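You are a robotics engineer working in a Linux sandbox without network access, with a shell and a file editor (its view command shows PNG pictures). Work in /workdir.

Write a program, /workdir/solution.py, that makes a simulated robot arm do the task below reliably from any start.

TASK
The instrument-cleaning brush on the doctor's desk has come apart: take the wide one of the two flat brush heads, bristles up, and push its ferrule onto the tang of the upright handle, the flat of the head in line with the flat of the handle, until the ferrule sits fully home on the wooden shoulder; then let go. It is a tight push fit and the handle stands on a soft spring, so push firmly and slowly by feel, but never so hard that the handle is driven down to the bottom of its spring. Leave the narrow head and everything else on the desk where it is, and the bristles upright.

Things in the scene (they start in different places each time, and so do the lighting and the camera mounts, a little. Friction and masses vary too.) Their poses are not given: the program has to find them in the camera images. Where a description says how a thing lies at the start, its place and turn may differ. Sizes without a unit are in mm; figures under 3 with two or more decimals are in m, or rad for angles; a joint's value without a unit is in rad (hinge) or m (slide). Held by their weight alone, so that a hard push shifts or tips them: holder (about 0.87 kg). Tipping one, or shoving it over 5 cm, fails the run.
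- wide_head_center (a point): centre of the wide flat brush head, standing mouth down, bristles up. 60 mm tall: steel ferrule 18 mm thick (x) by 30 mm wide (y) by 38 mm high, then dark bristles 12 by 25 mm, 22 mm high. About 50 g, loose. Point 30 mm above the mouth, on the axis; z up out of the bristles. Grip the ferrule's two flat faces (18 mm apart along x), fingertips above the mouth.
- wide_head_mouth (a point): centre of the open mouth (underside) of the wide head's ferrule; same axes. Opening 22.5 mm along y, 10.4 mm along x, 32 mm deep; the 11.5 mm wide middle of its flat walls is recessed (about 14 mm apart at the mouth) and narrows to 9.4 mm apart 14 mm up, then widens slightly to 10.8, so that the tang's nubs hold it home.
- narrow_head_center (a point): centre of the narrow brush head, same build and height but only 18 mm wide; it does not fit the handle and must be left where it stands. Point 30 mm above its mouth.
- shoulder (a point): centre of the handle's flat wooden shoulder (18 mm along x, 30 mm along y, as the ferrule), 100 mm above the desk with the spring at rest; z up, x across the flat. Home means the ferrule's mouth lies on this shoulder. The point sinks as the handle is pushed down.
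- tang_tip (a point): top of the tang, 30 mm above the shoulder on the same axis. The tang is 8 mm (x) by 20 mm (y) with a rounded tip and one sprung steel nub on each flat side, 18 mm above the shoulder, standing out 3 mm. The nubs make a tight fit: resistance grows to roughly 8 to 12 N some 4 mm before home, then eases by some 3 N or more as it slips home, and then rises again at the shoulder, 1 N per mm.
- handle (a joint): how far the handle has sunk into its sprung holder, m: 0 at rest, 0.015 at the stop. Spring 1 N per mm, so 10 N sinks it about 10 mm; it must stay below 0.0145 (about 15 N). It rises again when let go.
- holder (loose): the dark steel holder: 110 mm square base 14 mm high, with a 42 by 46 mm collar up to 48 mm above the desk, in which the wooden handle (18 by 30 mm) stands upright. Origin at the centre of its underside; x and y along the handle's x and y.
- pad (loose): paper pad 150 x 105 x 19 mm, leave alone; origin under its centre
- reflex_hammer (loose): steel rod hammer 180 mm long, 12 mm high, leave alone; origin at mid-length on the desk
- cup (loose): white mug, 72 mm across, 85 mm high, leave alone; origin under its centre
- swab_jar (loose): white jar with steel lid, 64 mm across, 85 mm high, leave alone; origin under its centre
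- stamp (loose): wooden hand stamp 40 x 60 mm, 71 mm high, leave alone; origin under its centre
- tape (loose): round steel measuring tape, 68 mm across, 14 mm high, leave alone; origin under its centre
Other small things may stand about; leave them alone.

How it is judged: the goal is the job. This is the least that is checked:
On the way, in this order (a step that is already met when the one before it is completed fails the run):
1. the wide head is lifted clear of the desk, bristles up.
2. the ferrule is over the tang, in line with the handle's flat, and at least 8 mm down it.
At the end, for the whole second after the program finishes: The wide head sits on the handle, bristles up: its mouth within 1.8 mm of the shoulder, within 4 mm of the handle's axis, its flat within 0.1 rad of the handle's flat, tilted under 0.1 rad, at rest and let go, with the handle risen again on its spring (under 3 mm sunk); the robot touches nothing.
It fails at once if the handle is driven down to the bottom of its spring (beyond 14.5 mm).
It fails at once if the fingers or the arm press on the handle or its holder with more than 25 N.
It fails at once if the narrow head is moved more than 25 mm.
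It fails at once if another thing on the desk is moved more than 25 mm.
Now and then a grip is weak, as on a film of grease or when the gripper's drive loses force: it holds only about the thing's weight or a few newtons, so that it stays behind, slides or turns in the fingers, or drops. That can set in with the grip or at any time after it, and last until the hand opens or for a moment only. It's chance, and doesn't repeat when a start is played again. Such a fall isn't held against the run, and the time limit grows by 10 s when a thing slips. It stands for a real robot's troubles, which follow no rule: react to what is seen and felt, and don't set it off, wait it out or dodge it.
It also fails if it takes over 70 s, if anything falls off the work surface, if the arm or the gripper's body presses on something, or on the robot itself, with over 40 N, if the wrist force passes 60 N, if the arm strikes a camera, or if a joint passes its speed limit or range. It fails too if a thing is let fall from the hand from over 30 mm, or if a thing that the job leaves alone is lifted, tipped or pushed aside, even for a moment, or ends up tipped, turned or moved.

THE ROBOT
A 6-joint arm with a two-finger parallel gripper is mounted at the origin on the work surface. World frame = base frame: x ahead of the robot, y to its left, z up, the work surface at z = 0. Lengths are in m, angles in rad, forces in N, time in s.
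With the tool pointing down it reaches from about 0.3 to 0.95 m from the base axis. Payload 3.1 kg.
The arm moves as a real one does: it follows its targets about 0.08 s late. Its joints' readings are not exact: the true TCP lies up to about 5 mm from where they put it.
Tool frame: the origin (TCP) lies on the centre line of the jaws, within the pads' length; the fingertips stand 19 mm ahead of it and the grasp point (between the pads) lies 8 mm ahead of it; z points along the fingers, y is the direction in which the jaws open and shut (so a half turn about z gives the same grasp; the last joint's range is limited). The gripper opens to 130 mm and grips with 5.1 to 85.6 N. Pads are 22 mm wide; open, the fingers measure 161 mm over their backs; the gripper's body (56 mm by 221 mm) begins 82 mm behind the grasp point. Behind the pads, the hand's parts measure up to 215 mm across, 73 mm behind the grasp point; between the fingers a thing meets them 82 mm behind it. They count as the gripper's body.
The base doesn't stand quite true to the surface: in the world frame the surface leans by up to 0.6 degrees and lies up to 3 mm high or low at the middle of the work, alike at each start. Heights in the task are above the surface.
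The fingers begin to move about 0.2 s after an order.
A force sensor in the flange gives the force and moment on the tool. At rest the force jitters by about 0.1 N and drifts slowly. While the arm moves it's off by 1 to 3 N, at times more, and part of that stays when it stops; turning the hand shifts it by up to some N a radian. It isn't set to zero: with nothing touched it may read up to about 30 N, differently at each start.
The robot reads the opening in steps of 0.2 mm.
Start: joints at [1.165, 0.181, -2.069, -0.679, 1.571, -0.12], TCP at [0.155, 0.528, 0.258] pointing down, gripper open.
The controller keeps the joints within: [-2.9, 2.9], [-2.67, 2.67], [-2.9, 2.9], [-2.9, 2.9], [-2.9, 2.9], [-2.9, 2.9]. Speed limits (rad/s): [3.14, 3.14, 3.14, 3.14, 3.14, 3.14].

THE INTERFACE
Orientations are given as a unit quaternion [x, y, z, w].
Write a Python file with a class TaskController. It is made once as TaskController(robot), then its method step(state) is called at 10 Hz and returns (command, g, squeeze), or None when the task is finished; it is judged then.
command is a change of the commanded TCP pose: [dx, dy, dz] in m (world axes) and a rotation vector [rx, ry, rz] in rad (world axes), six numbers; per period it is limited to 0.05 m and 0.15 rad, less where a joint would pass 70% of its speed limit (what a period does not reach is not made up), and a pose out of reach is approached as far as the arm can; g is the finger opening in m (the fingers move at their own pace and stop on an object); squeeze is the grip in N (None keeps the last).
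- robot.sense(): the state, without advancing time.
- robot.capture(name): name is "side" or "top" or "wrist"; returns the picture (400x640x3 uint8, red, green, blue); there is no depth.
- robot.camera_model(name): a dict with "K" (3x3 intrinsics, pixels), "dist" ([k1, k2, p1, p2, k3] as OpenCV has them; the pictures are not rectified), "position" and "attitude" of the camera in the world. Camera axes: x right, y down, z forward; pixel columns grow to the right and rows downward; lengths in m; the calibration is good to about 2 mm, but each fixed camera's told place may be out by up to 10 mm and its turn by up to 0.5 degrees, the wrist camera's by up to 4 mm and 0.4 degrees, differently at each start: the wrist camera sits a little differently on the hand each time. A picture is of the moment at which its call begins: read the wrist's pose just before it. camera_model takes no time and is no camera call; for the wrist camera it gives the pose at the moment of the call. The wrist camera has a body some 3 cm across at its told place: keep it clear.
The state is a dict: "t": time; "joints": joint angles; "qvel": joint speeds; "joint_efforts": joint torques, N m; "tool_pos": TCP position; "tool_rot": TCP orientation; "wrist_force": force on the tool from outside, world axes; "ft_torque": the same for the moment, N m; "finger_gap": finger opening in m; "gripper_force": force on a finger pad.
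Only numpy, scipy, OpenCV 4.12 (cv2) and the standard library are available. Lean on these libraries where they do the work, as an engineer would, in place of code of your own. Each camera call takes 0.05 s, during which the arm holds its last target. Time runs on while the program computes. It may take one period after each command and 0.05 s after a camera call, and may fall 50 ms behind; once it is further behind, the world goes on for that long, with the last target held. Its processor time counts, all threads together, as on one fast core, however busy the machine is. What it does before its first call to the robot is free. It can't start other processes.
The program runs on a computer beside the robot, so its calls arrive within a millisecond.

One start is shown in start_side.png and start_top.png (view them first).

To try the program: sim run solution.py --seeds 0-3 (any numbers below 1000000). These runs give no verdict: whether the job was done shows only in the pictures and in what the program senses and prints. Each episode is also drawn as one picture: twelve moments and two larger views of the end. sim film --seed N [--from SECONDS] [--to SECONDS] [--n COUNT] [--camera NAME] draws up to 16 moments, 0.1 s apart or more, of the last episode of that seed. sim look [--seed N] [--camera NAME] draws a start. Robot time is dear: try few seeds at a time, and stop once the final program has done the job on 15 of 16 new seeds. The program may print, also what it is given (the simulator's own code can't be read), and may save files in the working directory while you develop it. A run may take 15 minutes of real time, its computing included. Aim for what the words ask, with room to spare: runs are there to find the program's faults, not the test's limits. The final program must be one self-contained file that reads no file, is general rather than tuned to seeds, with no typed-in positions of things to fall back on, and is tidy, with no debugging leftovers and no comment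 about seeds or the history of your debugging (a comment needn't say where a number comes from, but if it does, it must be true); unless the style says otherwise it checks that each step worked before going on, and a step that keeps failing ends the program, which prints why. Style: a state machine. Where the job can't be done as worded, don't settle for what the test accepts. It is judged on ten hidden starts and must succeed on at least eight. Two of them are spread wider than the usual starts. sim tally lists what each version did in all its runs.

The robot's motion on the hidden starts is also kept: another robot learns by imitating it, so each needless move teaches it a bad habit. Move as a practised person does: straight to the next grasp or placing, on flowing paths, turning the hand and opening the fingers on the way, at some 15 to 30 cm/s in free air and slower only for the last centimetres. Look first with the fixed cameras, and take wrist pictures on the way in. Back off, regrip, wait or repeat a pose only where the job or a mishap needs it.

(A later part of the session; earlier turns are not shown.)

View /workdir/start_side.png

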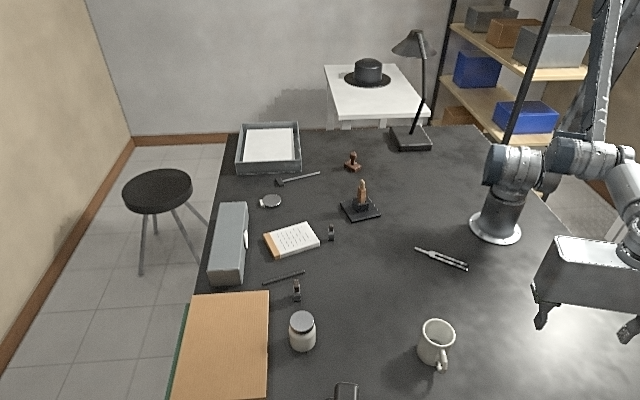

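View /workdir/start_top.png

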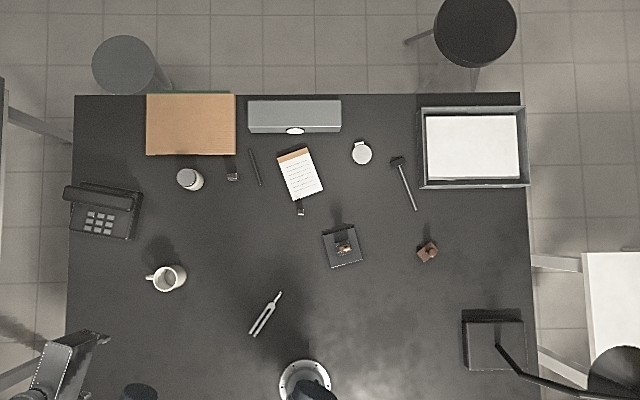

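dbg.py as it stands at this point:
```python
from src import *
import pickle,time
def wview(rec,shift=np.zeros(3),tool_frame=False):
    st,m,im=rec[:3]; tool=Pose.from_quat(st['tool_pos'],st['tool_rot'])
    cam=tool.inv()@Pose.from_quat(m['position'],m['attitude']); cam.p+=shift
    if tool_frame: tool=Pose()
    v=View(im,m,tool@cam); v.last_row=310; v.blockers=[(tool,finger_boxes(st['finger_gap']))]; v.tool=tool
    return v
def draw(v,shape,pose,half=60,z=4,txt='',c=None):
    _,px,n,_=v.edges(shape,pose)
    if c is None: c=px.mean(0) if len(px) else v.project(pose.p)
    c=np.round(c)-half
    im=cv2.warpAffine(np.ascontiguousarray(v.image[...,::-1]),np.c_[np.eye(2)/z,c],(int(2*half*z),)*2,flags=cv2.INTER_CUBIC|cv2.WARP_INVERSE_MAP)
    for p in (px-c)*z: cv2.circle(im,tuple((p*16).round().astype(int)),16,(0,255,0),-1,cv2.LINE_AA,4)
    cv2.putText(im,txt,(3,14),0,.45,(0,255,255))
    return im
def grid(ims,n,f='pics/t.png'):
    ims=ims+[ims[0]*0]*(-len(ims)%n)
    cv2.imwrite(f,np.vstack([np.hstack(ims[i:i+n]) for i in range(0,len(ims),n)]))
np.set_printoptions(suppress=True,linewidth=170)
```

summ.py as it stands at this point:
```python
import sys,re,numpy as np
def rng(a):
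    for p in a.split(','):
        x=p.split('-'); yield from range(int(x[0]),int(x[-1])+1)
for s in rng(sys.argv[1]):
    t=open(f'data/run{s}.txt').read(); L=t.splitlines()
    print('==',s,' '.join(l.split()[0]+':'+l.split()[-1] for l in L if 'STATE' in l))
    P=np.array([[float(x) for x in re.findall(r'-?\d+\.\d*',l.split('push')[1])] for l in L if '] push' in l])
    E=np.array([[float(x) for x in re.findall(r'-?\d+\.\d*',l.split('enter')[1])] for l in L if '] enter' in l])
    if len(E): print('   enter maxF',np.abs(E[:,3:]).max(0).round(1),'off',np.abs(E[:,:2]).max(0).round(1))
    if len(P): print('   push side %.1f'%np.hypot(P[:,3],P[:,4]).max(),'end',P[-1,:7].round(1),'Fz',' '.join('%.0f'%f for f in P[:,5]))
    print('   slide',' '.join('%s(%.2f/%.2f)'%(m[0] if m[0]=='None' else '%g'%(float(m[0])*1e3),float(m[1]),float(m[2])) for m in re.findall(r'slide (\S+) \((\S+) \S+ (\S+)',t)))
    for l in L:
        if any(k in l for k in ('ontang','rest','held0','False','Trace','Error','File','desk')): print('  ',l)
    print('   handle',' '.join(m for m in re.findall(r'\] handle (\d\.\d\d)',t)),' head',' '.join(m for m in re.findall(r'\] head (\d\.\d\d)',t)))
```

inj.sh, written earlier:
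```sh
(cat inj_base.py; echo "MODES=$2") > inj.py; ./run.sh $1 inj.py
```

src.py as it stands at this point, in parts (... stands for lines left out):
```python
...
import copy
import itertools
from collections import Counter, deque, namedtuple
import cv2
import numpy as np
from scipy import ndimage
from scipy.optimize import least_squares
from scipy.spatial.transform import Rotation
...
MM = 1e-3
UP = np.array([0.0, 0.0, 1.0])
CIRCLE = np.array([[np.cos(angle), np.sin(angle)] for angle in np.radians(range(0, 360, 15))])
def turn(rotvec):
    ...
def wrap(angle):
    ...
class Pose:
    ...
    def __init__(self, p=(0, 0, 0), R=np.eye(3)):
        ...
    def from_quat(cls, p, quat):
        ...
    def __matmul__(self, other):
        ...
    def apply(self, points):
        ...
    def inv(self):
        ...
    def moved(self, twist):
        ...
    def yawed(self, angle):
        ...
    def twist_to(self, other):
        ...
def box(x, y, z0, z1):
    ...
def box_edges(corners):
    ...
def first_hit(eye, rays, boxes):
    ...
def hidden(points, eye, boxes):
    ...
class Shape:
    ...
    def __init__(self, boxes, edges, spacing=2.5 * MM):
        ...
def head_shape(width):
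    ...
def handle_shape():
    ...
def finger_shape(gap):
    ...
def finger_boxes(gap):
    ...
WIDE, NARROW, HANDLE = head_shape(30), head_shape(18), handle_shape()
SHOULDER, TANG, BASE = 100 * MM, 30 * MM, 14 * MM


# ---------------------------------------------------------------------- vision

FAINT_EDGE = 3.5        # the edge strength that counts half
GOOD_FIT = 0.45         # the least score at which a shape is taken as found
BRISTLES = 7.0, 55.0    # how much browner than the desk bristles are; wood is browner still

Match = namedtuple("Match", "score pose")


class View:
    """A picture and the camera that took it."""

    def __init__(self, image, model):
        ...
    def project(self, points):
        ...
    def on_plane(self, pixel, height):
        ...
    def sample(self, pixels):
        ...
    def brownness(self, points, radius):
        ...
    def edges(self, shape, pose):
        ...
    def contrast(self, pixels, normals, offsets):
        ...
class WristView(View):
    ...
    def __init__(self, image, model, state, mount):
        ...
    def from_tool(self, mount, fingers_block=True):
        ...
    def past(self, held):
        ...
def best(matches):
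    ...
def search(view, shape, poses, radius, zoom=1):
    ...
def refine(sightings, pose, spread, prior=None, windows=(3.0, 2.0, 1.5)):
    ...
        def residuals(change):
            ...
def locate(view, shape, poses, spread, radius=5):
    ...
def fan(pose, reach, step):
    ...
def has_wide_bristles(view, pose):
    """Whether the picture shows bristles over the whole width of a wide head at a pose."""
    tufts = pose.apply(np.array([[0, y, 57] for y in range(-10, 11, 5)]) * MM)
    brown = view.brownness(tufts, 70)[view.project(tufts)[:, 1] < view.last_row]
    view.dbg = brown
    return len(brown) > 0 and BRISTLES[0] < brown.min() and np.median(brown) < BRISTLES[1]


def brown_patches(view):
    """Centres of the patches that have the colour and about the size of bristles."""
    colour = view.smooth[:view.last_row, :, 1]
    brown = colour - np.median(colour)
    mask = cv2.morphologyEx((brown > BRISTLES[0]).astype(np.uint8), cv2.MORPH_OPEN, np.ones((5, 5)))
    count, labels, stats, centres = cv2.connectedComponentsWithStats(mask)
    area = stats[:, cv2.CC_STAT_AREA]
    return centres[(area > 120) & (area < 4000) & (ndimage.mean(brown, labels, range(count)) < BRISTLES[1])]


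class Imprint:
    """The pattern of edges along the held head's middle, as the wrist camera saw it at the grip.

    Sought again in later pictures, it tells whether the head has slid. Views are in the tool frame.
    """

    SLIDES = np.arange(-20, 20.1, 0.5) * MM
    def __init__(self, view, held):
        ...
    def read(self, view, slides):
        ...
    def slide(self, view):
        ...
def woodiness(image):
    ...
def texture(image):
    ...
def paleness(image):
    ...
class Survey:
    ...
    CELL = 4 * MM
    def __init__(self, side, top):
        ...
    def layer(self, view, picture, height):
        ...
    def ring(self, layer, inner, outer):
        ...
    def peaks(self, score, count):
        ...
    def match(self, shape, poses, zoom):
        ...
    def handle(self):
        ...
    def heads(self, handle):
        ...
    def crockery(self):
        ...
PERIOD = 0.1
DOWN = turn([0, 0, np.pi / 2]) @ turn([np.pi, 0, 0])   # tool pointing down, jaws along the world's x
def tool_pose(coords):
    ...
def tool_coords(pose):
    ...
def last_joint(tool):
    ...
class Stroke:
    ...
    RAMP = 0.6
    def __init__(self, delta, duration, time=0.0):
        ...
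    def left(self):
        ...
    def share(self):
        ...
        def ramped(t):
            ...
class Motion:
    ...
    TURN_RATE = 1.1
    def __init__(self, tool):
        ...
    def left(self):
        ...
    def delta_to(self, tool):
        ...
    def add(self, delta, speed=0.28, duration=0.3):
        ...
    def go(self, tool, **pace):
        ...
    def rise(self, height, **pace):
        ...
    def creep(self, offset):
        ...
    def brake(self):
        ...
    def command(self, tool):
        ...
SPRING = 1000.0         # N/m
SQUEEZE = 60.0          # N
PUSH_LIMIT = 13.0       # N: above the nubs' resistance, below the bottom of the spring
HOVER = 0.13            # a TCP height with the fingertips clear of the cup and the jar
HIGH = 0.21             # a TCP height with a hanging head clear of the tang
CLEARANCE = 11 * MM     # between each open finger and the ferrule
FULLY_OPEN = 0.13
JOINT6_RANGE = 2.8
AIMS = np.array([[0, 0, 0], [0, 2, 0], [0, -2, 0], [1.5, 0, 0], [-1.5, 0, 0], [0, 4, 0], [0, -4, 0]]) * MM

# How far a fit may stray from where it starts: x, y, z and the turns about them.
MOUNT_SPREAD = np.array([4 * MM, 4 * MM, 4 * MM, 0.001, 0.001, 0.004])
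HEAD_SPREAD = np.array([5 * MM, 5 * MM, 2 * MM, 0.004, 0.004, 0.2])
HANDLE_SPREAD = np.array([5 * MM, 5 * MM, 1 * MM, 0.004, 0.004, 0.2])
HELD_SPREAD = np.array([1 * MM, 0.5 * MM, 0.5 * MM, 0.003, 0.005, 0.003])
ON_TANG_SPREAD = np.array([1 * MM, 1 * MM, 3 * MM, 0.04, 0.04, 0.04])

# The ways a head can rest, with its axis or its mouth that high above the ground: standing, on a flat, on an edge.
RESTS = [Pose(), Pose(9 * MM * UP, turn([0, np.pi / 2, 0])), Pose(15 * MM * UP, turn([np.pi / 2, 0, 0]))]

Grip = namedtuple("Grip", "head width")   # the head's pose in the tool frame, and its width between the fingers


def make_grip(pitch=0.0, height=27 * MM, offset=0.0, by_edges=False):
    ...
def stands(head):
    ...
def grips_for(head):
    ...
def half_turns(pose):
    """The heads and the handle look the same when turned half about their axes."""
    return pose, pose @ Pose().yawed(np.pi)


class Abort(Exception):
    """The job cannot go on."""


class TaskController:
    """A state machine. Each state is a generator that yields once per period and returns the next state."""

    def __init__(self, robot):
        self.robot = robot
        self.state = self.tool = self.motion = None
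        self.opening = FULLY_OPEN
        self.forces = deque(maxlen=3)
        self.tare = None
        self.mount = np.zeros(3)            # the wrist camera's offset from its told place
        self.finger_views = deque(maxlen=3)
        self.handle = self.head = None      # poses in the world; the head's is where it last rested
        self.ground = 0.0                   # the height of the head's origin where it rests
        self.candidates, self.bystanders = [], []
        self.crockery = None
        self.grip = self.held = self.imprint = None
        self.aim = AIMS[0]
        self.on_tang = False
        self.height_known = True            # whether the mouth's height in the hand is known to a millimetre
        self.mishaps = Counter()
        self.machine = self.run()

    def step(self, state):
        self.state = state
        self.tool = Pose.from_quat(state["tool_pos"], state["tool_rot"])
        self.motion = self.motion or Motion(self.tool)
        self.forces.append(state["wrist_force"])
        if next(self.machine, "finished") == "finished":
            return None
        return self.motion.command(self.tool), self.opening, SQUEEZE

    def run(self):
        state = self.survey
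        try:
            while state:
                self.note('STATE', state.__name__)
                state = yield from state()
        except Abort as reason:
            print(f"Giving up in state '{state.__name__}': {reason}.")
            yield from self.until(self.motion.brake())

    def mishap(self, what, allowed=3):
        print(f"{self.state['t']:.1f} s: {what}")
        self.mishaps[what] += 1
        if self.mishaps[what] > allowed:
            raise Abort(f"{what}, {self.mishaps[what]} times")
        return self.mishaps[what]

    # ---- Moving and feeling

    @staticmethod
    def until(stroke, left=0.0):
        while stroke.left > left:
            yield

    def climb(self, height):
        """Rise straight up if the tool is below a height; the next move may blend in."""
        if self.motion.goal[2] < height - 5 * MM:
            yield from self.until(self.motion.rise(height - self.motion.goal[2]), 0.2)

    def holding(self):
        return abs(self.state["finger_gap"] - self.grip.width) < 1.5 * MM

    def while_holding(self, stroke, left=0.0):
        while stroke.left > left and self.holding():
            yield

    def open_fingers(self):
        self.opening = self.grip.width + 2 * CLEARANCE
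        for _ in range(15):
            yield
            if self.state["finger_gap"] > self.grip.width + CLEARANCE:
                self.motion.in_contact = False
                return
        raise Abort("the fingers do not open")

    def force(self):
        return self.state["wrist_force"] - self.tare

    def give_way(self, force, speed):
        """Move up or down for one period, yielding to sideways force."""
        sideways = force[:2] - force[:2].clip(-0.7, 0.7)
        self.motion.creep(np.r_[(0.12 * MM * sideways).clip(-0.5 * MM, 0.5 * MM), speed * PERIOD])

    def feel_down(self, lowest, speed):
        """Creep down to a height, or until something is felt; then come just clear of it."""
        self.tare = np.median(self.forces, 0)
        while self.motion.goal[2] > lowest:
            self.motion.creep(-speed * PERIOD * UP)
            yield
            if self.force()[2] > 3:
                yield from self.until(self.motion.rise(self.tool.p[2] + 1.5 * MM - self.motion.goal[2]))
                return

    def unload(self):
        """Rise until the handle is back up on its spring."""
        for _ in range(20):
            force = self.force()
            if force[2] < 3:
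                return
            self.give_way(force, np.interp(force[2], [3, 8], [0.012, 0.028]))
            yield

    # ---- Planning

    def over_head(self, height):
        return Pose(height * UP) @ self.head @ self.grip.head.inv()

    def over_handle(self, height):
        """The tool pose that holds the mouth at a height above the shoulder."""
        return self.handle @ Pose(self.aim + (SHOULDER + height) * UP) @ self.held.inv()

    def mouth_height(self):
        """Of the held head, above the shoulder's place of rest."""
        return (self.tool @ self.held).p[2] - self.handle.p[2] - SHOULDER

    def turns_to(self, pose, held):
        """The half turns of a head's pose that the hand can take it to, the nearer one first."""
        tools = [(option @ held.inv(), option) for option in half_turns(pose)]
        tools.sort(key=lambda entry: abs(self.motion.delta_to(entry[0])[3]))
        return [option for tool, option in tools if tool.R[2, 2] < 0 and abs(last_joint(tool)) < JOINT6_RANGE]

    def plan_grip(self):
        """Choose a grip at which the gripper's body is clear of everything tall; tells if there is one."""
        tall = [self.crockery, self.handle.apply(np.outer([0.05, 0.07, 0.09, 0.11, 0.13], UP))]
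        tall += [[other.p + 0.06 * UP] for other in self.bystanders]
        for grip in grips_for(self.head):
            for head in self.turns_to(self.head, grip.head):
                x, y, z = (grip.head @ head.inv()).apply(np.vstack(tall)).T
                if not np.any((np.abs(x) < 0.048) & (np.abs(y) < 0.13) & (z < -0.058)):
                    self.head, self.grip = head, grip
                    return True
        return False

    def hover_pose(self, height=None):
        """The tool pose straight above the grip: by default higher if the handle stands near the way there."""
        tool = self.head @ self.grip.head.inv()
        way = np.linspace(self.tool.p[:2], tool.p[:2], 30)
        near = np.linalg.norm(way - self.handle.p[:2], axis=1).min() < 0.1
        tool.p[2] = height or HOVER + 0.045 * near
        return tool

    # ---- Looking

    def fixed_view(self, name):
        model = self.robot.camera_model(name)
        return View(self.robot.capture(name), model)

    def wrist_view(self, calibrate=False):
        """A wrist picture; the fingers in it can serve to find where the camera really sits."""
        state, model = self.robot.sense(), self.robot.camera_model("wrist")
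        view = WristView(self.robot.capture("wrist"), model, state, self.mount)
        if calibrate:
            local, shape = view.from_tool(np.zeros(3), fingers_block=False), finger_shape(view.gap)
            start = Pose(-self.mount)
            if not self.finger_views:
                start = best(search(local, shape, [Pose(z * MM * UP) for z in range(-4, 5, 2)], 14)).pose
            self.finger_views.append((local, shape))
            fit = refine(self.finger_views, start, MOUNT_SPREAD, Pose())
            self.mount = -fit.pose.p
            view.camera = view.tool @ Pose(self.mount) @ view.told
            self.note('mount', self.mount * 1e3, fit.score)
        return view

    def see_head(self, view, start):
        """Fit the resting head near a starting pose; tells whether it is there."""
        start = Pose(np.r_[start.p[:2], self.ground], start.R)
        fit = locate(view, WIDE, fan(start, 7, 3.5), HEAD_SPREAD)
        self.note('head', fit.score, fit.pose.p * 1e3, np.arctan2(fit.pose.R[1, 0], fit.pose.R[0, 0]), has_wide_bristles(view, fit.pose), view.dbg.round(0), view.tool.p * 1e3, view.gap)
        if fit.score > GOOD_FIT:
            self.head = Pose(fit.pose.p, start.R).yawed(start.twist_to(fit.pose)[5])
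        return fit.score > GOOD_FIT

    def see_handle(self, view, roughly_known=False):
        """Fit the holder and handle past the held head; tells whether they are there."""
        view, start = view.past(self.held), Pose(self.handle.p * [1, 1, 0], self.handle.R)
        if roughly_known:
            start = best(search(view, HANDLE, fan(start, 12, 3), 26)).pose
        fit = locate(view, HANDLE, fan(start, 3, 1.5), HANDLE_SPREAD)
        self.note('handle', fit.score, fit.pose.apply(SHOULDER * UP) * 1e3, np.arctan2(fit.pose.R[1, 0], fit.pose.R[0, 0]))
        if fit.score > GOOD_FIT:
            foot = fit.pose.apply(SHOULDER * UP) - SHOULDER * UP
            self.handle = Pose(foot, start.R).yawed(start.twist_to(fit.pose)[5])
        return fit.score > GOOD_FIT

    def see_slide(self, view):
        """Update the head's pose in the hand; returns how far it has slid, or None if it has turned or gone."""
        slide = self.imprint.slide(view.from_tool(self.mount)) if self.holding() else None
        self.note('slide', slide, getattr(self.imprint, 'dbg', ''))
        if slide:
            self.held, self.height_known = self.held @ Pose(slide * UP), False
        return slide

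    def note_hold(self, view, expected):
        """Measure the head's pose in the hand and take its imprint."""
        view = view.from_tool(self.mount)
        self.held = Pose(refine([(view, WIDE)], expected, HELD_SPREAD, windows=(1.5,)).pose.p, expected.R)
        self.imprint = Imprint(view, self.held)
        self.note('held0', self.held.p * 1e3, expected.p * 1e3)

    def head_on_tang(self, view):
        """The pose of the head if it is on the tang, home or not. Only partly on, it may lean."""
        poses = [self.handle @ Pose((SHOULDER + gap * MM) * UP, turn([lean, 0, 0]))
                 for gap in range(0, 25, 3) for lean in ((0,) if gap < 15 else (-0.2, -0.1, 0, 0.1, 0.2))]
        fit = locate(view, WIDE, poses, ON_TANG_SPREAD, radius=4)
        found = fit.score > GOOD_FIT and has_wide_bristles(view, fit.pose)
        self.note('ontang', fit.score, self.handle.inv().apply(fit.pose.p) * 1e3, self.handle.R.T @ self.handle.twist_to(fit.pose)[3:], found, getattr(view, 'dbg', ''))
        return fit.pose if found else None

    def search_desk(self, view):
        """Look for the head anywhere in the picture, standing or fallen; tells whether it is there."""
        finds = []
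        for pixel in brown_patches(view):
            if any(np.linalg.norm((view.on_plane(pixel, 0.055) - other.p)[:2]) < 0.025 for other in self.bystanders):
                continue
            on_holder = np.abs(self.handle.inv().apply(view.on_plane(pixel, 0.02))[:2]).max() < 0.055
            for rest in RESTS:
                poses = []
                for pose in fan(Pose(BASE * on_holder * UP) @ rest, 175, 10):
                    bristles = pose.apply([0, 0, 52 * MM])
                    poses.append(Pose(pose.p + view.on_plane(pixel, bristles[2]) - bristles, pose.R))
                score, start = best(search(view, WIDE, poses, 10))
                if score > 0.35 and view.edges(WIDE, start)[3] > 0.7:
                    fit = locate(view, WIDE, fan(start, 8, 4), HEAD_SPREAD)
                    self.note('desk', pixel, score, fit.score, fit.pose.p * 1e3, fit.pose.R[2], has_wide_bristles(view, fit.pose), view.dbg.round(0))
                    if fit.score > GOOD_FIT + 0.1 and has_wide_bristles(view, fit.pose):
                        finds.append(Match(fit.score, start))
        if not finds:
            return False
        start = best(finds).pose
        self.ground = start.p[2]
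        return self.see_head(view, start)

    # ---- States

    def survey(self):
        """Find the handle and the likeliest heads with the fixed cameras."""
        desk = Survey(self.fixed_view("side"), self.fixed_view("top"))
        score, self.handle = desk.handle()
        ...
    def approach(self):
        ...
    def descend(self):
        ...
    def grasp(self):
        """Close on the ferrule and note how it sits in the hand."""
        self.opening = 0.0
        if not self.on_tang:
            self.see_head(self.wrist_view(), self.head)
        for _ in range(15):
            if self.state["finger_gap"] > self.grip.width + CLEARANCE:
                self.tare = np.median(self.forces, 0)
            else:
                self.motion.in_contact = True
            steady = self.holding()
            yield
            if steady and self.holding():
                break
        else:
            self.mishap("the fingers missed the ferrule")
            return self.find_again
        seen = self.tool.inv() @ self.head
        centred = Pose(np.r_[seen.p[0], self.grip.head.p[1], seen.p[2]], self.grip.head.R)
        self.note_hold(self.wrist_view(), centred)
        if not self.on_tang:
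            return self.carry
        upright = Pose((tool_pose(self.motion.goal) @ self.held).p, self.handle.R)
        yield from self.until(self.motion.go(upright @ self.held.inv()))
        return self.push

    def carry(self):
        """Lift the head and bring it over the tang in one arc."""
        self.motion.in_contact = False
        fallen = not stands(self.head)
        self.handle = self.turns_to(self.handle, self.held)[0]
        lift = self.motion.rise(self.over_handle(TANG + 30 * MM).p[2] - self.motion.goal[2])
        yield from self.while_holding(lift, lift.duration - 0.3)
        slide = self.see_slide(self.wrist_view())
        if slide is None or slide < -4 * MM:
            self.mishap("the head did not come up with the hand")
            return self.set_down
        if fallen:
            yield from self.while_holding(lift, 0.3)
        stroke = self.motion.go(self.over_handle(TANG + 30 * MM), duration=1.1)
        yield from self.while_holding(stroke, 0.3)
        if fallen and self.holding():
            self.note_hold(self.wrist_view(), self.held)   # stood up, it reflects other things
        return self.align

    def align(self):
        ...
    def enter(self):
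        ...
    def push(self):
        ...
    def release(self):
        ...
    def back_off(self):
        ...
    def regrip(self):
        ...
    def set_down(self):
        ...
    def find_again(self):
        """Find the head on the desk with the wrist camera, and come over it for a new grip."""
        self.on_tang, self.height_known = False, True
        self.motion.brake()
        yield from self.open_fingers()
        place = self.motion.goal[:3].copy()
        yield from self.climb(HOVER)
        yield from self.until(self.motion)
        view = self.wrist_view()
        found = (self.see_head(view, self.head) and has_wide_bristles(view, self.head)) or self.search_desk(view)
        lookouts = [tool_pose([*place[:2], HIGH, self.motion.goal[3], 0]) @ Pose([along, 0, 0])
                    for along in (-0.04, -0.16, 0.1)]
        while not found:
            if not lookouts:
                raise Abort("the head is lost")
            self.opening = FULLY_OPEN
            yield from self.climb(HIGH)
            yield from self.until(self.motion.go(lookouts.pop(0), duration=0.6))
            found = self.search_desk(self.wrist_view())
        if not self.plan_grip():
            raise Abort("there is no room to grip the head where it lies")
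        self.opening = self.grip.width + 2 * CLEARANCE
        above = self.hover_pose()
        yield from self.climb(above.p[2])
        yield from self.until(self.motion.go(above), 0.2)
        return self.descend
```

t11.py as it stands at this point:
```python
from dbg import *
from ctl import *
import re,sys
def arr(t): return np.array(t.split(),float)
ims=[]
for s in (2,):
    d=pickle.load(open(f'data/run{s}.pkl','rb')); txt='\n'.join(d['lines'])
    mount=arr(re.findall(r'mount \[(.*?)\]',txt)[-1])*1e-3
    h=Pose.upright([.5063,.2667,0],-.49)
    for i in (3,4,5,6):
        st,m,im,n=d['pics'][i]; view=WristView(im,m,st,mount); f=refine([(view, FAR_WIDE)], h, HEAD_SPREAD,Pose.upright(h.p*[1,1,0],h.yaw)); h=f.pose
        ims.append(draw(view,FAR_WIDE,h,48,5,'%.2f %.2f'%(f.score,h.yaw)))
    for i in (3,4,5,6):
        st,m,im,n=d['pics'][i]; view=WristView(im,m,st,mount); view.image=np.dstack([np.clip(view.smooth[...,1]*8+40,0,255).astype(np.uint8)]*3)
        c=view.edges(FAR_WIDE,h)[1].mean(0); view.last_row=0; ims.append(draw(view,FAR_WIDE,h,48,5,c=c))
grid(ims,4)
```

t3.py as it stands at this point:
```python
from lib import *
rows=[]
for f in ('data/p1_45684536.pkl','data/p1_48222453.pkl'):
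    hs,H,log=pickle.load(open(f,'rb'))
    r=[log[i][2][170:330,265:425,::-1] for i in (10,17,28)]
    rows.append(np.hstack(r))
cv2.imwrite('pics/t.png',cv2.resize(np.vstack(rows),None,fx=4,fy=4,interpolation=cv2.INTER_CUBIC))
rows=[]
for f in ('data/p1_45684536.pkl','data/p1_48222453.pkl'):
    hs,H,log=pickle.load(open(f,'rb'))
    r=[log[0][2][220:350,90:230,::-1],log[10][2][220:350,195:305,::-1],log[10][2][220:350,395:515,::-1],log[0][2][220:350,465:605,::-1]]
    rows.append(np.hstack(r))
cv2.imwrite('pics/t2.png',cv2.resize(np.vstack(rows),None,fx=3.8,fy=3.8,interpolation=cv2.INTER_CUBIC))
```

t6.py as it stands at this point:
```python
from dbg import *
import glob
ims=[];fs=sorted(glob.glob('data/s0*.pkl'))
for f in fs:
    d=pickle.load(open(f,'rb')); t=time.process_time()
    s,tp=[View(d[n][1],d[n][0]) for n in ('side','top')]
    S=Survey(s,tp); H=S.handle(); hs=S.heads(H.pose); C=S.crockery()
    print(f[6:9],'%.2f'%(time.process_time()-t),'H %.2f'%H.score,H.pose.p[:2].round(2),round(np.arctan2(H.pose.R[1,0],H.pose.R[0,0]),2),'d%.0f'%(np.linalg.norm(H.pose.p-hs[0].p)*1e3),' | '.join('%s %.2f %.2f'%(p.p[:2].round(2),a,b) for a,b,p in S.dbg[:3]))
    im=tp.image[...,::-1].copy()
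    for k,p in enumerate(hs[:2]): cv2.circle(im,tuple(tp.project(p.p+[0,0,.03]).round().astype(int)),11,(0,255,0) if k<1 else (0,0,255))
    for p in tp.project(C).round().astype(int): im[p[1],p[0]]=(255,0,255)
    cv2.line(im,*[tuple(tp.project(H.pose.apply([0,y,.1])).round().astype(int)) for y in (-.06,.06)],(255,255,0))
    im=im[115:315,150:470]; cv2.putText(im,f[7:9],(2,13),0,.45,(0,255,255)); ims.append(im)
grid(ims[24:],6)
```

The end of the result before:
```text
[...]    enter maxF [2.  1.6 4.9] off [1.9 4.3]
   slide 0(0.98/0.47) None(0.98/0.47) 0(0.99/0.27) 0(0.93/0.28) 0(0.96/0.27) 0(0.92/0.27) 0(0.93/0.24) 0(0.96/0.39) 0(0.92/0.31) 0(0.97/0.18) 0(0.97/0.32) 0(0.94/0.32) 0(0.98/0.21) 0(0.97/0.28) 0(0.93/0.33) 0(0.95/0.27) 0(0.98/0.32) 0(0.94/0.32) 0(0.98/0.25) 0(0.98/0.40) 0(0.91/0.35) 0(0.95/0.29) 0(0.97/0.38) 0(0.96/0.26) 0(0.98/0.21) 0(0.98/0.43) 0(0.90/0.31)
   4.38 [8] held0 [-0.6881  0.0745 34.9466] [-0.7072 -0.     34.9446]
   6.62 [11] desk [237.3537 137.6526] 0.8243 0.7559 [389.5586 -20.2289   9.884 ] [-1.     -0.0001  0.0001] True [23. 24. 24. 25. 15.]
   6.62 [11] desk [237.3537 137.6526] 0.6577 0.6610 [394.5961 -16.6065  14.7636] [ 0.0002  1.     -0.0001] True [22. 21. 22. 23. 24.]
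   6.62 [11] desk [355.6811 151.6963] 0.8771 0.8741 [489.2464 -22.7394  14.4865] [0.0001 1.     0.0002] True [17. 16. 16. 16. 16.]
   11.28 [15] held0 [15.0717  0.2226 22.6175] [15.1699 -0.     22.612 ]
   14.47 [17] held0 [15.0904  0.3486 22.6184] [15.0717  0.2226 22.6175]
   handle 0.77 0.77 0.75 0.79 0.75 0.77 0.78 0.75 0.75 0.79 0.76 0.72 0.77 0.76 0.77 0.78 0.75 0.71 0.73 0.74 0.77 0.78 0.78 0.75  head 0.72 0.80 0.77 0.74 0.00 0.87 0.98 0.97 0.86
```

```bash
cd /workdir; grep ontang data/run4.txt; tail -12 data/run0.txt | cut -c1-170; python3 - <<'E'
from dbg import *
L=lambda s,i:pickle.load(open(f'data/run{s}.pkl','rb'))['pics'][i][2][...,::-1]
grid([L(0,10),L(0,13),L(0,14),L(0,15),L(0,16),L(10,11),L(4,13),L(4,21),L(4,29)],3)
E
```

View /workdir/pics/t.png

```text
25.46 [29] ontang 0.7219 [ -0.0487   0.43   100.4113] [-0.0165  0.0127  0.0043] False [7.5753 4.3083 2.8029 2.677  2.2833]
25.61 [30] ontang 0.7259 [  0.0761   0.3355 100.2386] [-0.0123  0.0097  0.008 ] False [7.4517 3.0401 2.0254 2.0866 1.1795]
12.93 [13] STATE find_again
13.83 [14] head 0.5919 [593.1497 111.6538  14.9116] 0.8986 False [] [612.1057  94.1136 129.3366] 0.0400
15.64 [15] desk [350.6296 236.5926] 0.4445 0.3179 [672.3015  62.2456   0.0485] [-0.0001  0.0003  1.    ] False [2. 2. 2. 2. 2.]
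15.64 [15] desk [340.7634 275.2581] 0.3833 0.3427 [702.4814  31.2703   0.228 ] [0.0002 0.     1.    ] False [2. 3. 2. 2. 3.]
15.64 [15] desk [340.7634 275.2581] 0.4999 0.4531 [710.479   67.724    9.0545] [-1.      0.0001  0.0002] False [-1.  1. -1. -0.  1.]
15.64 [15] desk [340.7634 275.2581] 0.5277 0.4740 [725.2174  64.1846  14.9376] [-0.0002  1.      0.0002] False [7. 7. 7. 8. 8.]
15.64 [15] desk [351.2427 285.7896] 0.3626 0.3492 [702.5087  31.3812   0.2567] [-0.0002  0.      1.    ] False [3. 2. 2. 2. 2.]
15.64 [15] desk [351.2427 285.7896] 0.4980 0.4265 [723.919   64.3623   9.3138] [-1.      0.0001  0.0002] False [4. 5. 4. 5. 5.]
15.64 [15] desk [351.2427 285.7896] 0.5591 0.4784 [725.3053  64.1673  14.9281] [-0.0002  1.      0.0002] False [7. 7. 7. 8. 8.]
15.64 [15] desk [387.3844 296.8992] 0.4524 0.4499 [739.8948  48.4806  -0.0349] [-0.0001 -0.0006  1.    ] False [94. 94. 94. 94. 84.]
15.64 [15] desk [387.3844 296.8992] 0.4220 0.4102 [813.7743  28.8539   9.1646] [-1.      0.0001  0.    ] True [16. 20. 20. 20. 19.]
17.08 [16] desk [442.0893 230.1549] 0.3502 0.3218 [826.1789  90.5328   9.227 ] [-1.      0.0001 -0.    ] True [12. 13. 14. 15. 13.]
```

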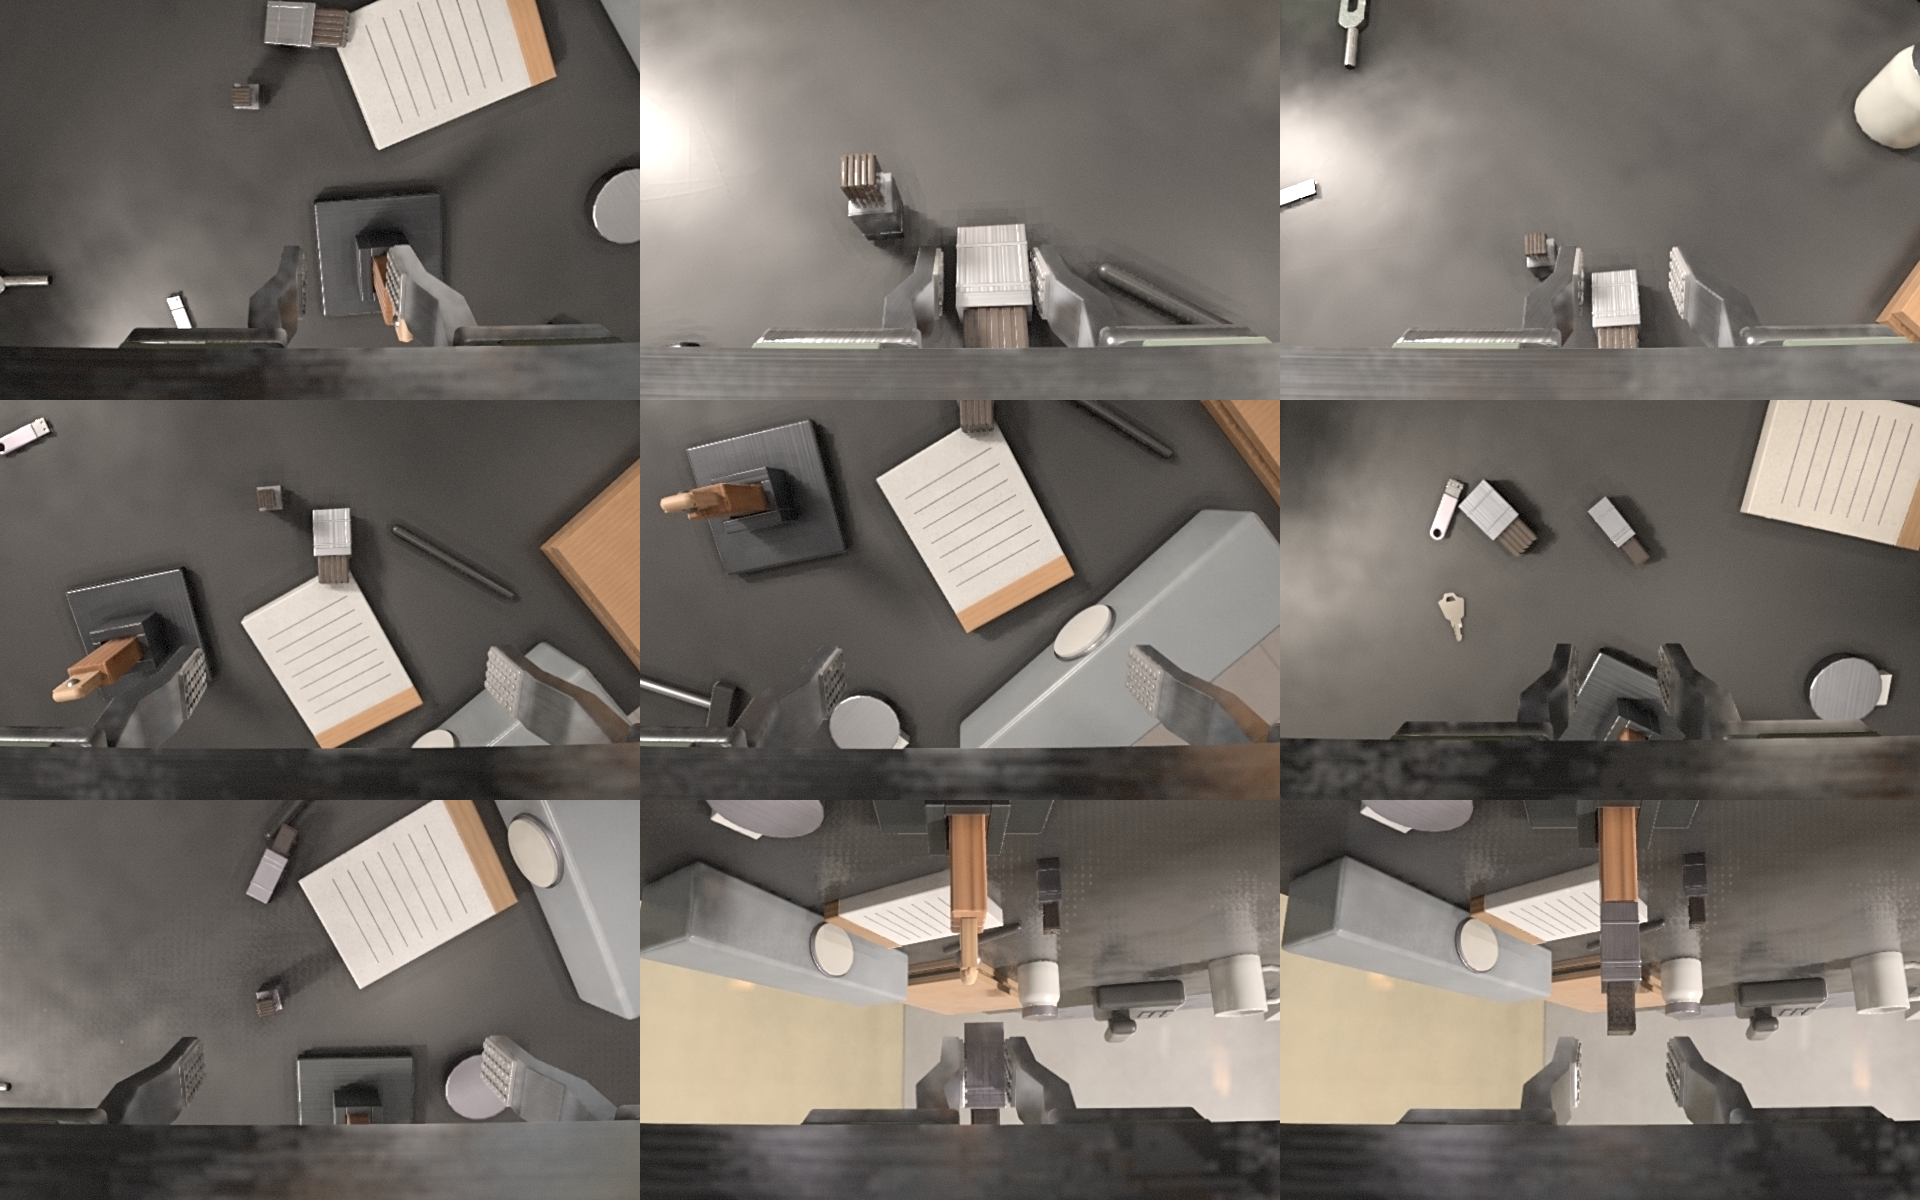

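```bash
cd /workdir; python3 - <<'E'
s=open('src.py').read()
def rep(a,b):
    global s
    assert a in s,a
    s=s.replace(a,b)
rep('''    colour = view.smooth[:view.last_row, :, 1]
    brown = colour - np.median(colour)
    mask = cv2.morphologyEx((brown > BRISTLES[0]).astype(np.uint8), cv2.MORPH_OPEN, np.ones((5, 5)))
''','''    picture = view.smooth[:view.last_row]
    bright, brown = cv2.split(picture - np.median(picture[::4, ::4], axis=(0, 1)))
    mask = ((brown > BRISTLES[0]) & (bright < 65)).astype(np.uint8)
    mask = cv2.morphologyEx(mask, cv2.MORPH_OPEN, np.ones((5, 5)))
''')
rep("        found = fit.score > GOOD_FIT and has_wide_bristles(view, fit.pose)\n","        found = fit.score > SURE_FIT or (fit.score > GOOD_FIT and has_wide_bristles(view, fit.pose))\n")
rep("BRISTLES = 7.0,","SURE_FIT = 0.65         # the score at which it needs no other evidence\nBRISTLES = 7.0,")
a=s.index("    def search_desk"); b=s.index("    # ---- States")
s=s[:a]+'''    def search_desk(self, view):
        """Look for the head near the hand, standing or fallen; tells whether it is there."""
        finds = []
        for pixel in brown_patches(view):
            place = view.on_plane(pixel, 0.055)
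            if np.linalg.norm((place - view.tool.p)[:2]) > 0.25 or any(
                    np.linalg.norm((place - other.p)[:2]) < 0.025 for other in self.bystanders):
                continue
            on_holder = np.abs(self.handle.inv().apply(view.on_plane(pixel, 0.02))[:2]).max() < 0.055
            rests = [Pose(BASE * on_holder * UP) @ rest for rest in RESTS]
            matches = [match_at(view, WIDE, rest, pixel) for rest in rests]
            score, pose = best(matches)
            rival = match_at(view, NARROW, rests[0 if stands(pose) else 1], pixel)
            self.note('desk', pixel, [m.score for m in matches], rival.score, pose.p * 1e3, pose.R[2], has_wide_bristles(view, pose), view.dbg.round(0))
            if score > max(GOOD_FIT + 0.1, rival.score - 0.05) and has_wide_bristles(view, pose):
                finds.append(Match(2 * score - rival.score, pose))
        if not finds:
            return False
        start = best(finds).pose
        self.ground = start.p[2]
        return self.see_head(view, start)

'''+s[b:]
rep('''class Imprint:''','''def match_at(view, shape, rest, pixel):
    """The best match of a head that rests in a given way, at any turn, with its bristles at a pixel."""
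    poses = []
    for pose in fan(rest, 176, 8):
        bristles = pose.apply([0, 0, 52 * MM])
        poses.append(Pose(pose.p + view.on_plane(pixel, bristles[2]) - bristles, pose.R))
    score, pose = best(search(view, shape, poses, 10))
    if view.edges(shape, pose)[3] < 0.7:
        return Match(0.0, pose)
    return Match((score + locate(view, shape, fan(pose, 4, 4), HEAD_SPREAD).score) / 2, pose)


class Imprint:''')
rep('''        lookouts = [tool_pose([*place[:2], HIGH, self.motion.goal[3], 0]) @ Pose([along, 0, 0])
                    for along in (-0.04, -0.16, 0.1)]
''','''        lookouts = [tool_pose([*place[:2], HIGH, self.motion.goal[3], 0]) @ Pose([along, 0, 0])
                    for along in (0, 0.13, -0.13)]
        lookouts[1:] = sorted(lookouts[1:], key=lambda tool: np.linalg.norm(tool.p - rested))
''')
rep("        place = self.motion.goal[:3].copy()\n","        place, rested = self.motion.goal[:3], self.head.p\n")
a=s.index("# How far a fit may stray"); b=s.index("# The ways a head can rest")
blk=s[a:b]; s=s[:a]+s[b:]
rep('Match = namedtuple(',blk+'Match = namedtuple(')
open('src.py','w').write(s)
E
cat > t15.py <<'E'
from dbg import *
import re
def arr(t): return np.array(t.split(),float)
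class T(TaskController):
    def note(s,*a): print('   ',*[np.round(x,2) for x in a[1:]])
for s,i in ((0,10),(0,15),(10,11),(4,13),(4,11),(2,10),(3,11)):
    d=pickle.load(open(f'data/run{s}.pkl','rb')); txt='\n'.join(d['lines'])
    mount=arr(re.findall(r'mount \[(.*?)\]',txt)[-1])*1e-3
    S=Survey(*[View(im,m) for st,m,im,n in d['pics'][:2]]); c=T(None); c.handle=S.handle().pose; c.bystanders=S.heads(c.handle)[1:2]
    st,m,im,n=d['pics'][i]; t=time.process_time(); print(s,i); print(c.search_desk(WristView(im,m,st,mount)),time.process_time()-t)
for f,shift,P in (('data/p1_45684536.pkl',[-3.87,-1.28,-1.3],(.476,-.0368,-.258)),('data/p1_48222453.pkl',[-.86,-1.57,3.3],(.4792,-.1632,-.143))):
    hs,H,log=pickle.load(open(f,'rb')); st,m,im=log[28]; c.handle=Pose([*P[:2],0]).yawed(P[2]); st['finger_gap']=.04
    print('empty',c.head_on_tang(WristView(im,m,st,np.array(shift)*1e-3)))
E
OMP_NUM_THREADS=1 python3 t15.py
```

```text
0 10
Traceback (most recent call last):
numpy._core._exceptions._UFuncOutputCastingError: Cannot cast ufunc 'multiply' output from dtype('float64') to dtype('bool') with casting rule 'same_kind'

During handling of the above exception, another exception occurred:

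Traceback (most recent call last):
  File "/workdir/t15.py", line 10, in <module>
    st,m,im,n=d['pics'][i]; t=time.process_time(); print(s,i); print(c.search_desk(WristView(im,m,st,mount)),time.process_time()-t)
                                                                     ~~~~~~~~~~~~~^^^^^^^^^^^^^^^^^^^^^^^^^^
  File "/workdir/src.py", line 880, in search_desk
    self.note('desk', pixel, [m.score for m in matches], rival.score, pose.p * 1e3, pose.R[2], has_wide_bristles(view, pose), view.dbg.round(0))
    ~~~~~~~~~^^^^^^^^^^^^^^^^^^^^^^^^^^^^^^^^^^^^^^^^^^^^^^^^^^^^^^^^^^^^^^^^^^^^^^^^^^^^^^^^^^^^^^^^^^^^^^^^^^^^^^^^^^^^^^^^^^^^^^^^^^^^^^^^^^^
  File "/workdir/t15.py", line 5, in note
    def note(s,*a): print('   ',*[np.round(x,2) for x in a[1:]])
                                  ~~~~~~~~^^^^^
numpy._core._exceptions._UFuncOutputCastingError: Cannot cast ufunc 'multiply' output from dtype('float64') to dtype('bool') with casting rule 'same_kind'
```

```bash
cd /workdir; sed -i 's/np.round(x,2) for/np.round(np.array(x,float),2) for/' t15.py; OMP_NUM_THREADS=1 python3 t15.py
```

```text
0 10
    [330.18  26.38] [0.61 0.71 0.64] 0.61 [591.95 119.45   9.  ] [-1.  0.  0.] 1.0 [24. 23. 23. 22. 22.]
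    [379.47 271.52] [0.51 0.   0.  ] 0.0 [548.69 -85.92  14.  ] [0. 0. 1.] 0.0 [82. 79. 69. 64. 81.]
    [290.68 300.58] [0. 0. 0.] 0.0 [489.6  -61.75   0.  ] [0. 0. 1.] 0.0 [ 1.  3.  2. 15. 12.]
    0.63 [593.34 121.32   9.12] -1.94 1.0 [20. 20. 20. 21. 22.] [556.32 -18.33 196.29] 0.04
True 0.3666119
0 15
    [333.49 169.89] [0.5  0.79 0.73] 0.78 [589.49 108.89   9.  ] [-1.  0.  0.] 1.0 [23. 23. 22. 23. 22.]
    [565.38 286.98] [0. 0. 0.] 0.66 [838.13 145.43   0.  ] [0. 0. 1.] 0.0 [-6. -7. -8. -8. -8.]
    0.75 [590.13 109.56   9.72] -0.82 1.0 [20. 23. 21. 22. 22.] [640.05  66.19 210.44] 0.13
True 0.29931299999999994
10 11
    [237.35 137.65] [0.52 0.79 0.64] 0.64 [387.95 -22.29   9.  ] [-1.  0.  0.] 1.0 [23. 23. 24. 25. 15.]
    [355.68 151.7 ] [0.56 0.59 0.83] 0.88 [490.04 -21.24  15.  ] [0. 1. 0.] 1.0 [15. 15. 16. 16. 15.]
    0.76 [389.51 -20.29   9.84] -1.4 1.0 [23. 24. 24. 25. 15.] [504.71 -92.77 194.93] 0.04
True 0.3956285099999999
4 13
    [284.66  38.77] [0.53 0.48 0.74] 0.73 [607.68 101.91  15.  ] [0. 1. 0.] 1.0 [13. 13. 13. 14. 13.]
    0.71 [608.31  99.49  15.81] 2.16 1.0 [14. 14. 14. 13. 13.] [627.12   6.73 209.93] 0.13
True 0.2017456900000001
4 11
    [363.99 174.07] [0.55 0.48 0.45] 0.56 [ 584.11 -121.95   14.  ] [0. 0. 1.] 1.0 [93. 86. 40. 24. 23.]
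    0.43 [ 584.94 -121.61   14.07] 2.67 1.0 [94. 89. 45. 23. 22.] [ 558.43 -117.11  210.02] 0.13
False 0.19016987000000007
2 10
    [615.91  52.62] [0.35 0.   0.32] 0.25 [803.76  38.06  -0.  ] [0. 0. 1.] 1.0 [17. 17. 18. 17. 17.]
    [304.26  68.66] [0.49 0.85 0.68] 0.67 [558.07 139.29   9.  ] [-1.  0.  0.] 1.0 [20. 24. 23. 24. 24.]
    [287.86 303.75] [0. 0. 0.] 0.0 [496.88 -40.87  -0.  ] [0. 0. 1.] 0.0 []
    0.84 [557.78 138.22  10.69] -0.47 1.0 [21. 24. 23. 24. 24.] [580.45  21.93 196.53] 0.04
True 0.40884761999999997
3 11
    [521.08  20.18] [0.33 0.   0.  ] 0.28 [460.22 433.29  -0.  ] [0. 0. 1.] 1.0 [16. 16. 16. 16. 15.]
    [478.75  48.09] [0.38 0.37 0.41] 0.38 [481.37 459.73  15.  ] [0. 1. 0.] 1.0 [15. 16. 16. 17. 17.]
    [344.34 188.79] [0.7  0.43 0.42] 0.7 [505.18 258.21  -0.  ] [0. 0. 1.] 1.0 [27. 27. 27. 28. 24.]
    [281.42 302.37] [0. 0. 0.] 0.0 [559.58 160.49  -0.  ] [0. 0. 1.] 0.0 [-7. -6. -2.  3.  9.]
    0.68 [504.87 257.85  -0.04] 1.14 1.0 [27. 27. 27. 29. 23.] [503.86 249.07 220.3 ] 0.04
True 0.5765973500000001
Traceback (most recent call last):
  File "/workdir/t15.py", line 13, in <module>
    print('empty',c.head_on_tang(WristView(im,m,st,np.array(shift)*1e-3)))
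                  ~~~~~~~~~~~~~~^^^^^^^^^^^^^^^^^^^^^^^^^^^^^^^^^^^^^^^^^
  File "/workdir/src.py", line 864, in head_on_tang
    self.note('ontang', fit.score, self.handle.inv().apply(fit.pose.p) * 1e3, self.handle.R.T @ self.handle.twist_to(fit.pose)[3:], found, getattr(view, 'dbg', ''))
    ~~~~~~~~~^^^^^^^^^^^^^^^^^^^^^^^^^^^^^^^^^^^^^^^^^^^^^^^^^^^^^^^^^^^^^^^^^^^^^^^^^^^^^^^^^^^^^^^^^^^^^^^^^^^^^^^^^^^^^^^^^^^^^^^^^^^^^^^^^^^^^^^^^^^^^^^^^^^^^^^
  File "/workdir/t15.py", line 5, in note
    def note(s,*a): print('   ',*[np.round(np.array(x,float),2) for x in a[1:]])
                                           ~~~~~~~~^^^^^^^^^
ValueError: could not convert string to float: ''
```

```bash
cd /workdir; python3 - <<'E'
s=open('src.py').read()
s=s.replace("np.median(brown) < BRISTLES[1]","brown.max() < BRISTLES[1]").replace("found, getattr(view, 'dbg', ''))","found, has_wide_bristles(view, fit.pose), view.dbg.round(0))")
open('src.py','w').write(s)
E
sed -i 's/^for s,i in .*/for s,i in ((4,11),):/' t15.py; cat >> t15.py <<'E'
d=pickle.load(open('data/run4.pkl','rb'))
E
OMP_NUM_THREADS=1 python3 t15.py
```

```text
4 11
    [363.99 174.07] [0.55 0.48 0.45] 0.56 [ 584.11 -121.95   14.  ] [0. 0. 1.] 0.0 [93. 86. 40. 24. 23.]
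False 0.16804626
    0.42 [ 0.22  0.17 99.51] [ 0.01  0.   -0.  ] 0.0 0.0 [9. 8. 7. 2. 6.]
empty None
    0.38 [ -0.99   1.97 108.75] [ 0.   -0.01  0.  ] 0.0 1.0 [ 7.  8.  8. 16. 17.]
empty None
```

```bash
cd /workdir; python3 - <<'E'
s=open('src.py').read()
def rep(a,b):
    global s
    assert a in s,a
    s=s.replace(a,b)
rep("SURE_FIT = 0.65 ","SURE_FIT = 0.6  ")
rep("fan(start, 7, 3.5), HEAD_SPREAD)","fan(start, 7, 3.5), HEAD_SPREAD, radius=8)")
rep('''        seen = self.tool.inv() @ self.head
''','''        if self.grip_is_weak():
            self.mishap("the grip is weak")
            yield from self.open_fingers()
            return self.grasp
        seen = self.tool.inv() @ self.head
''')
rep('''    def while_holding(''','''    def grip_is_weak(self):
        return self.state["gripper_force"] < SQUEEZE / 2

    def while_holding(''')
rep('''        if slide is None or slide < -4 * MM:
            self.mishap("the head did not come up with the hand")''','''        if slide is None or slide < -2 * MM or self.grip_is_weak():
            self.mishap("the grip does not hold in the lift")''')
open('src.py','w').write(s)
E
cat > t16.py <<'E'
from dbg import *
import glob
r=[]
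for f in sorted(glob.glob('data/s0*.pkl')):
    d=pickle.load(open(f,'rb')); S=Survey(*[View(d[n][1],d[n][0]) for n in ('side','top')]); H=S.handle()
    r.append(S.match(HANDLE,fan(H.pose,6,6),1)[0]-S.match(HANDLE,fan(H.pose.yawed(np.pi/2),6,6),1)[0])
print(np.sort(r).round(3))
E
OMP_NUM_THREADS=1 python3 t16.py
cat > build.sh <<'E'
grep -v -E "^\s*(self\.note\(|(self|view)\.dbg = )" src.py > solution.py; python3 -m py_compile solution.py; grep -n "dbg\|note(" solution.py; awk 'length>120' solution.py; wc -l solution.py
E
sh build.sh; ./inj.sh 12 "[('behind',0)]"; ./inj.sh 13 "[('soft',0)]";  ./inj.sh 14 "[('miss',[0,4,0])]"; ./inj.sh 15 "[('align',0.9)]"; ./inj.sh 17,20 "[('carry',0.7)]"; python3 summ.py 12-15,17,20 | grep -E "==|push|ontang"
```

```text
[0.028 0.034 0.043 0.043 0.05  0.055 0.055 0.057 0.057 0.057 0.06  0.061 0.061 0.062 0.063 0.063 0.063 0.064 0.064 0.064 0.065 0.065 0.066 0.067 0.068 0.069 0.07  0.07
 0.07  0.071 0.071 0.071 0.071 0.071 0.072 0.072 0.073 0.075 0.075 0.076 0.076 0.077 0.078 0.078 0.081 0.082 0.082 0.082 0.082 0.085 0.086 0.086 0.087 0.087 0.087 0.088
 0.088 0.09  0.09  0.09  0.091 0.091 0.094 0.094 0.097 0.098 0.101 0.102 0.103 0.11  0.113 0.123]
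1140 solution.py
seed 12: ran (18.14 s, 0.29 s of it while the program computed)
  peaks : {'wrist_N': 11.54, 'joint_speed': 0.21}
    4.7 s: the grip does not hold in the lift
    INJ behind
    Home: peak 11.7 N, eased to 8.5 N, last 11.2 N, gap -1.4 mm.
    The head sits on the handle.
1 run
seed 13: ran (16.98 s, 0.28 s of it while the program computed)
  peaks : {'wrist_N': 8.93, 'joint_speed': 0.21}
    10.4 s: the head slipped in the push
    INJ soft
    Home: peak 8.9 N, eased to 6.6 N, last 9.4 N, gap 1.6 mm.
    The head sits on the handle.
1 run
seed 14: ran (15.44 s, 0.29 s of it while the program computed)
  peaks : {'wrist_N': 9.54, 'joint_speed': 0.48}
    INJ miss [0, 4, 0]
    8.1 s: the mouth missed the tang
    Home: peak 9.1 N, eased to 6.1 N, last 8.8 N, gap 0.5 mm.
    The head sits on the handle.
1 run
seed 15: ran (20.41 s, 1.16 s of it while the program computed)
  peaks : {'wrist_N': 9.81, 'joint_speed': 0.38}
    INJ align 0.9
    8.5 s: the mouth missed the tang
    8.9 s: the head slipped on the way
    13.8 s: the fingers missed the ferrule
    Giving up in state 'find_again': the head is lost.
1 run
seed 17: ran (22.24 s, 0.49 s of it while the program computed)
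  peaks : {'wrist_N': 10.04, 'joint_speed': 0.54}
    INJ carry 0.7
    6.4 s: the head slipped on the way
    Home: peak 9.9 N, eased to 7.3 N, last 9.9 N, gap 2.0 mm.
    The head sits on the handle.
seed 20: ran (24.03 s, 0.98 s of it while the program computed)
  peaks : {'wrist_N': 13.56, 'joint_speed': 0.7}
    INJ carry 0.7
    6.1 s: the head slipped on the way
    Home: peak 13.1 N, no easing, last 13.1 N, gap -0.3 mm.
    The head sits on the handle.
2 run
== 12 0.00:survey 0.00:approach 2.69:descend 3.69:grasp 4.24:carry 4.69:set_down 5.74:find_again 6.79:descend 7.79:grasp 8.34:carry 10.44:align 11.24:enter 12.29:push 15.79:release
   push side 2.1 end [  0.9  -0.7 -12.7  -2.1  -0.2  11.2  -1.4] Fz -0 0 1 1 2 3 4 5 6 6 7 7 8 8 9 9 10 10 11 11 12 10 8 9 10 10 11 11
   16.79 [24] ontang 0.7666 [ -0.1096   0.3984 103.1029] [-0.0088  0.0095  0.0044] True True [24. 26. 29. 32. 32.]
== 13 0.00:survey 0.00:approach 2.88:descend 3.88:grasp 4.43:carry 6.73:align 7.53:enter 8.58:push 10.78:regrip 11.63:grasp 12.48:push 14.63:release
   push side 4.0 end [-0.1 -0.1 -7.8 -0.4 -0.3  9.4  1.6] Fz -0 0 0 1 2 3 4 4 5 6 7 8 8 7 7 7 7 7 1 0 2 4 6 7 8 8 8 8 9 7 7 7 8 9
   11.08 [16] ontang 0.7457 [ -0.2304   0.2967 108.8733] [ 0.006  -0.0097 -0.0027] True True [23.]
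   15.63 [21] ontang 0.7836 [ -1.1426   0.7548 103.0424] [ 0.0024 -0.0019  0.0057] True True [18. 16. 19. 23. 26.]
== 14 0.00:survey 0.00:approach 2.89:descend 3.89:grasp 4.44:carry 6.54:align 7.34:enter 8.09:back_off 8.49:align 9.29:enter 10.34:push 13.09:release
   push side 1.4 end [ 0.3 -0.8 -8.3 -1.2  0.8  8.8  0.5] Fz -0 0 1 2 2 3 4 5 5 6 7 8 8 9 9 9 8 6 7 8 9
   14.09 [20] ontang 0.7379 [ -0.7044   0.9939 106.1119] [-0.0127  0.0071  0.0076] True True [29. 29. 27. 28. 26.]
== 15 0.00:survey 0.00:approach 3.34:descend 4.34:grasp 4.89:carry 6.79:align 7.59:enter 8.54:back_off 8.94:align 8.94:set_down 9.29:regrip 12.34:grasp 13.84:find_again
   9.69 [14] ontang 0.5469 [ -0.9287   1.5485 114.3829] [ 0.0036 -0.0028 -0.0015] True True [20. 20. 19. 23. 22.]
== 17 0.00:survey 0.00:approach 3.42:descend 4.42:grasp 4.97:carry 6.38:align 6.38:set_down 6.62:find_again 8.69:descend 11.39:grasp 11.94:carry 15.04:align 15.89:enter 16.94:push 19.89:release
   push side 3.5 end [-2.1  0.4 -7.9 -0.2 -0.1  9.9  2. ] Fz 3 3 3 3 3 4 5 6 6 7 7 8 9 9 10 10 10 7 7 8 9 9 10
   20.89 [26] ontang 0.7920 [ -4.2661   0.3191 102.5453] [-0.0014  0.0156  0.0007] True True [18. 27. 20. 20. 20.]
== 20 0.00:survey 0.00:approach 3.17:descend 4.17:grasp 4.72:carry 6.12:align 6.12:set_down 6.38:find_again 9.48:descend 12.18:grasp 12.73:carry 15.63:align 16.48:enter 17.53:push 21.68:release
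   push side 2.7 end [  0.2   1.5 -13.4   2.2   1.5  13.1  -0.3] Fz -0 0 0 0 1 3 4 4 5 6 7 8 8 8 9 9 10 10 11 11 12 11 10 11 11 11 12 12 13 13 13 13 13
   22.68 [28] ontang 0.6972 [ -0.4055   3.1315 103.6268] [0.0007 0.0095 0.005 ] True True [17. 16. 18. 10.  9.]
```

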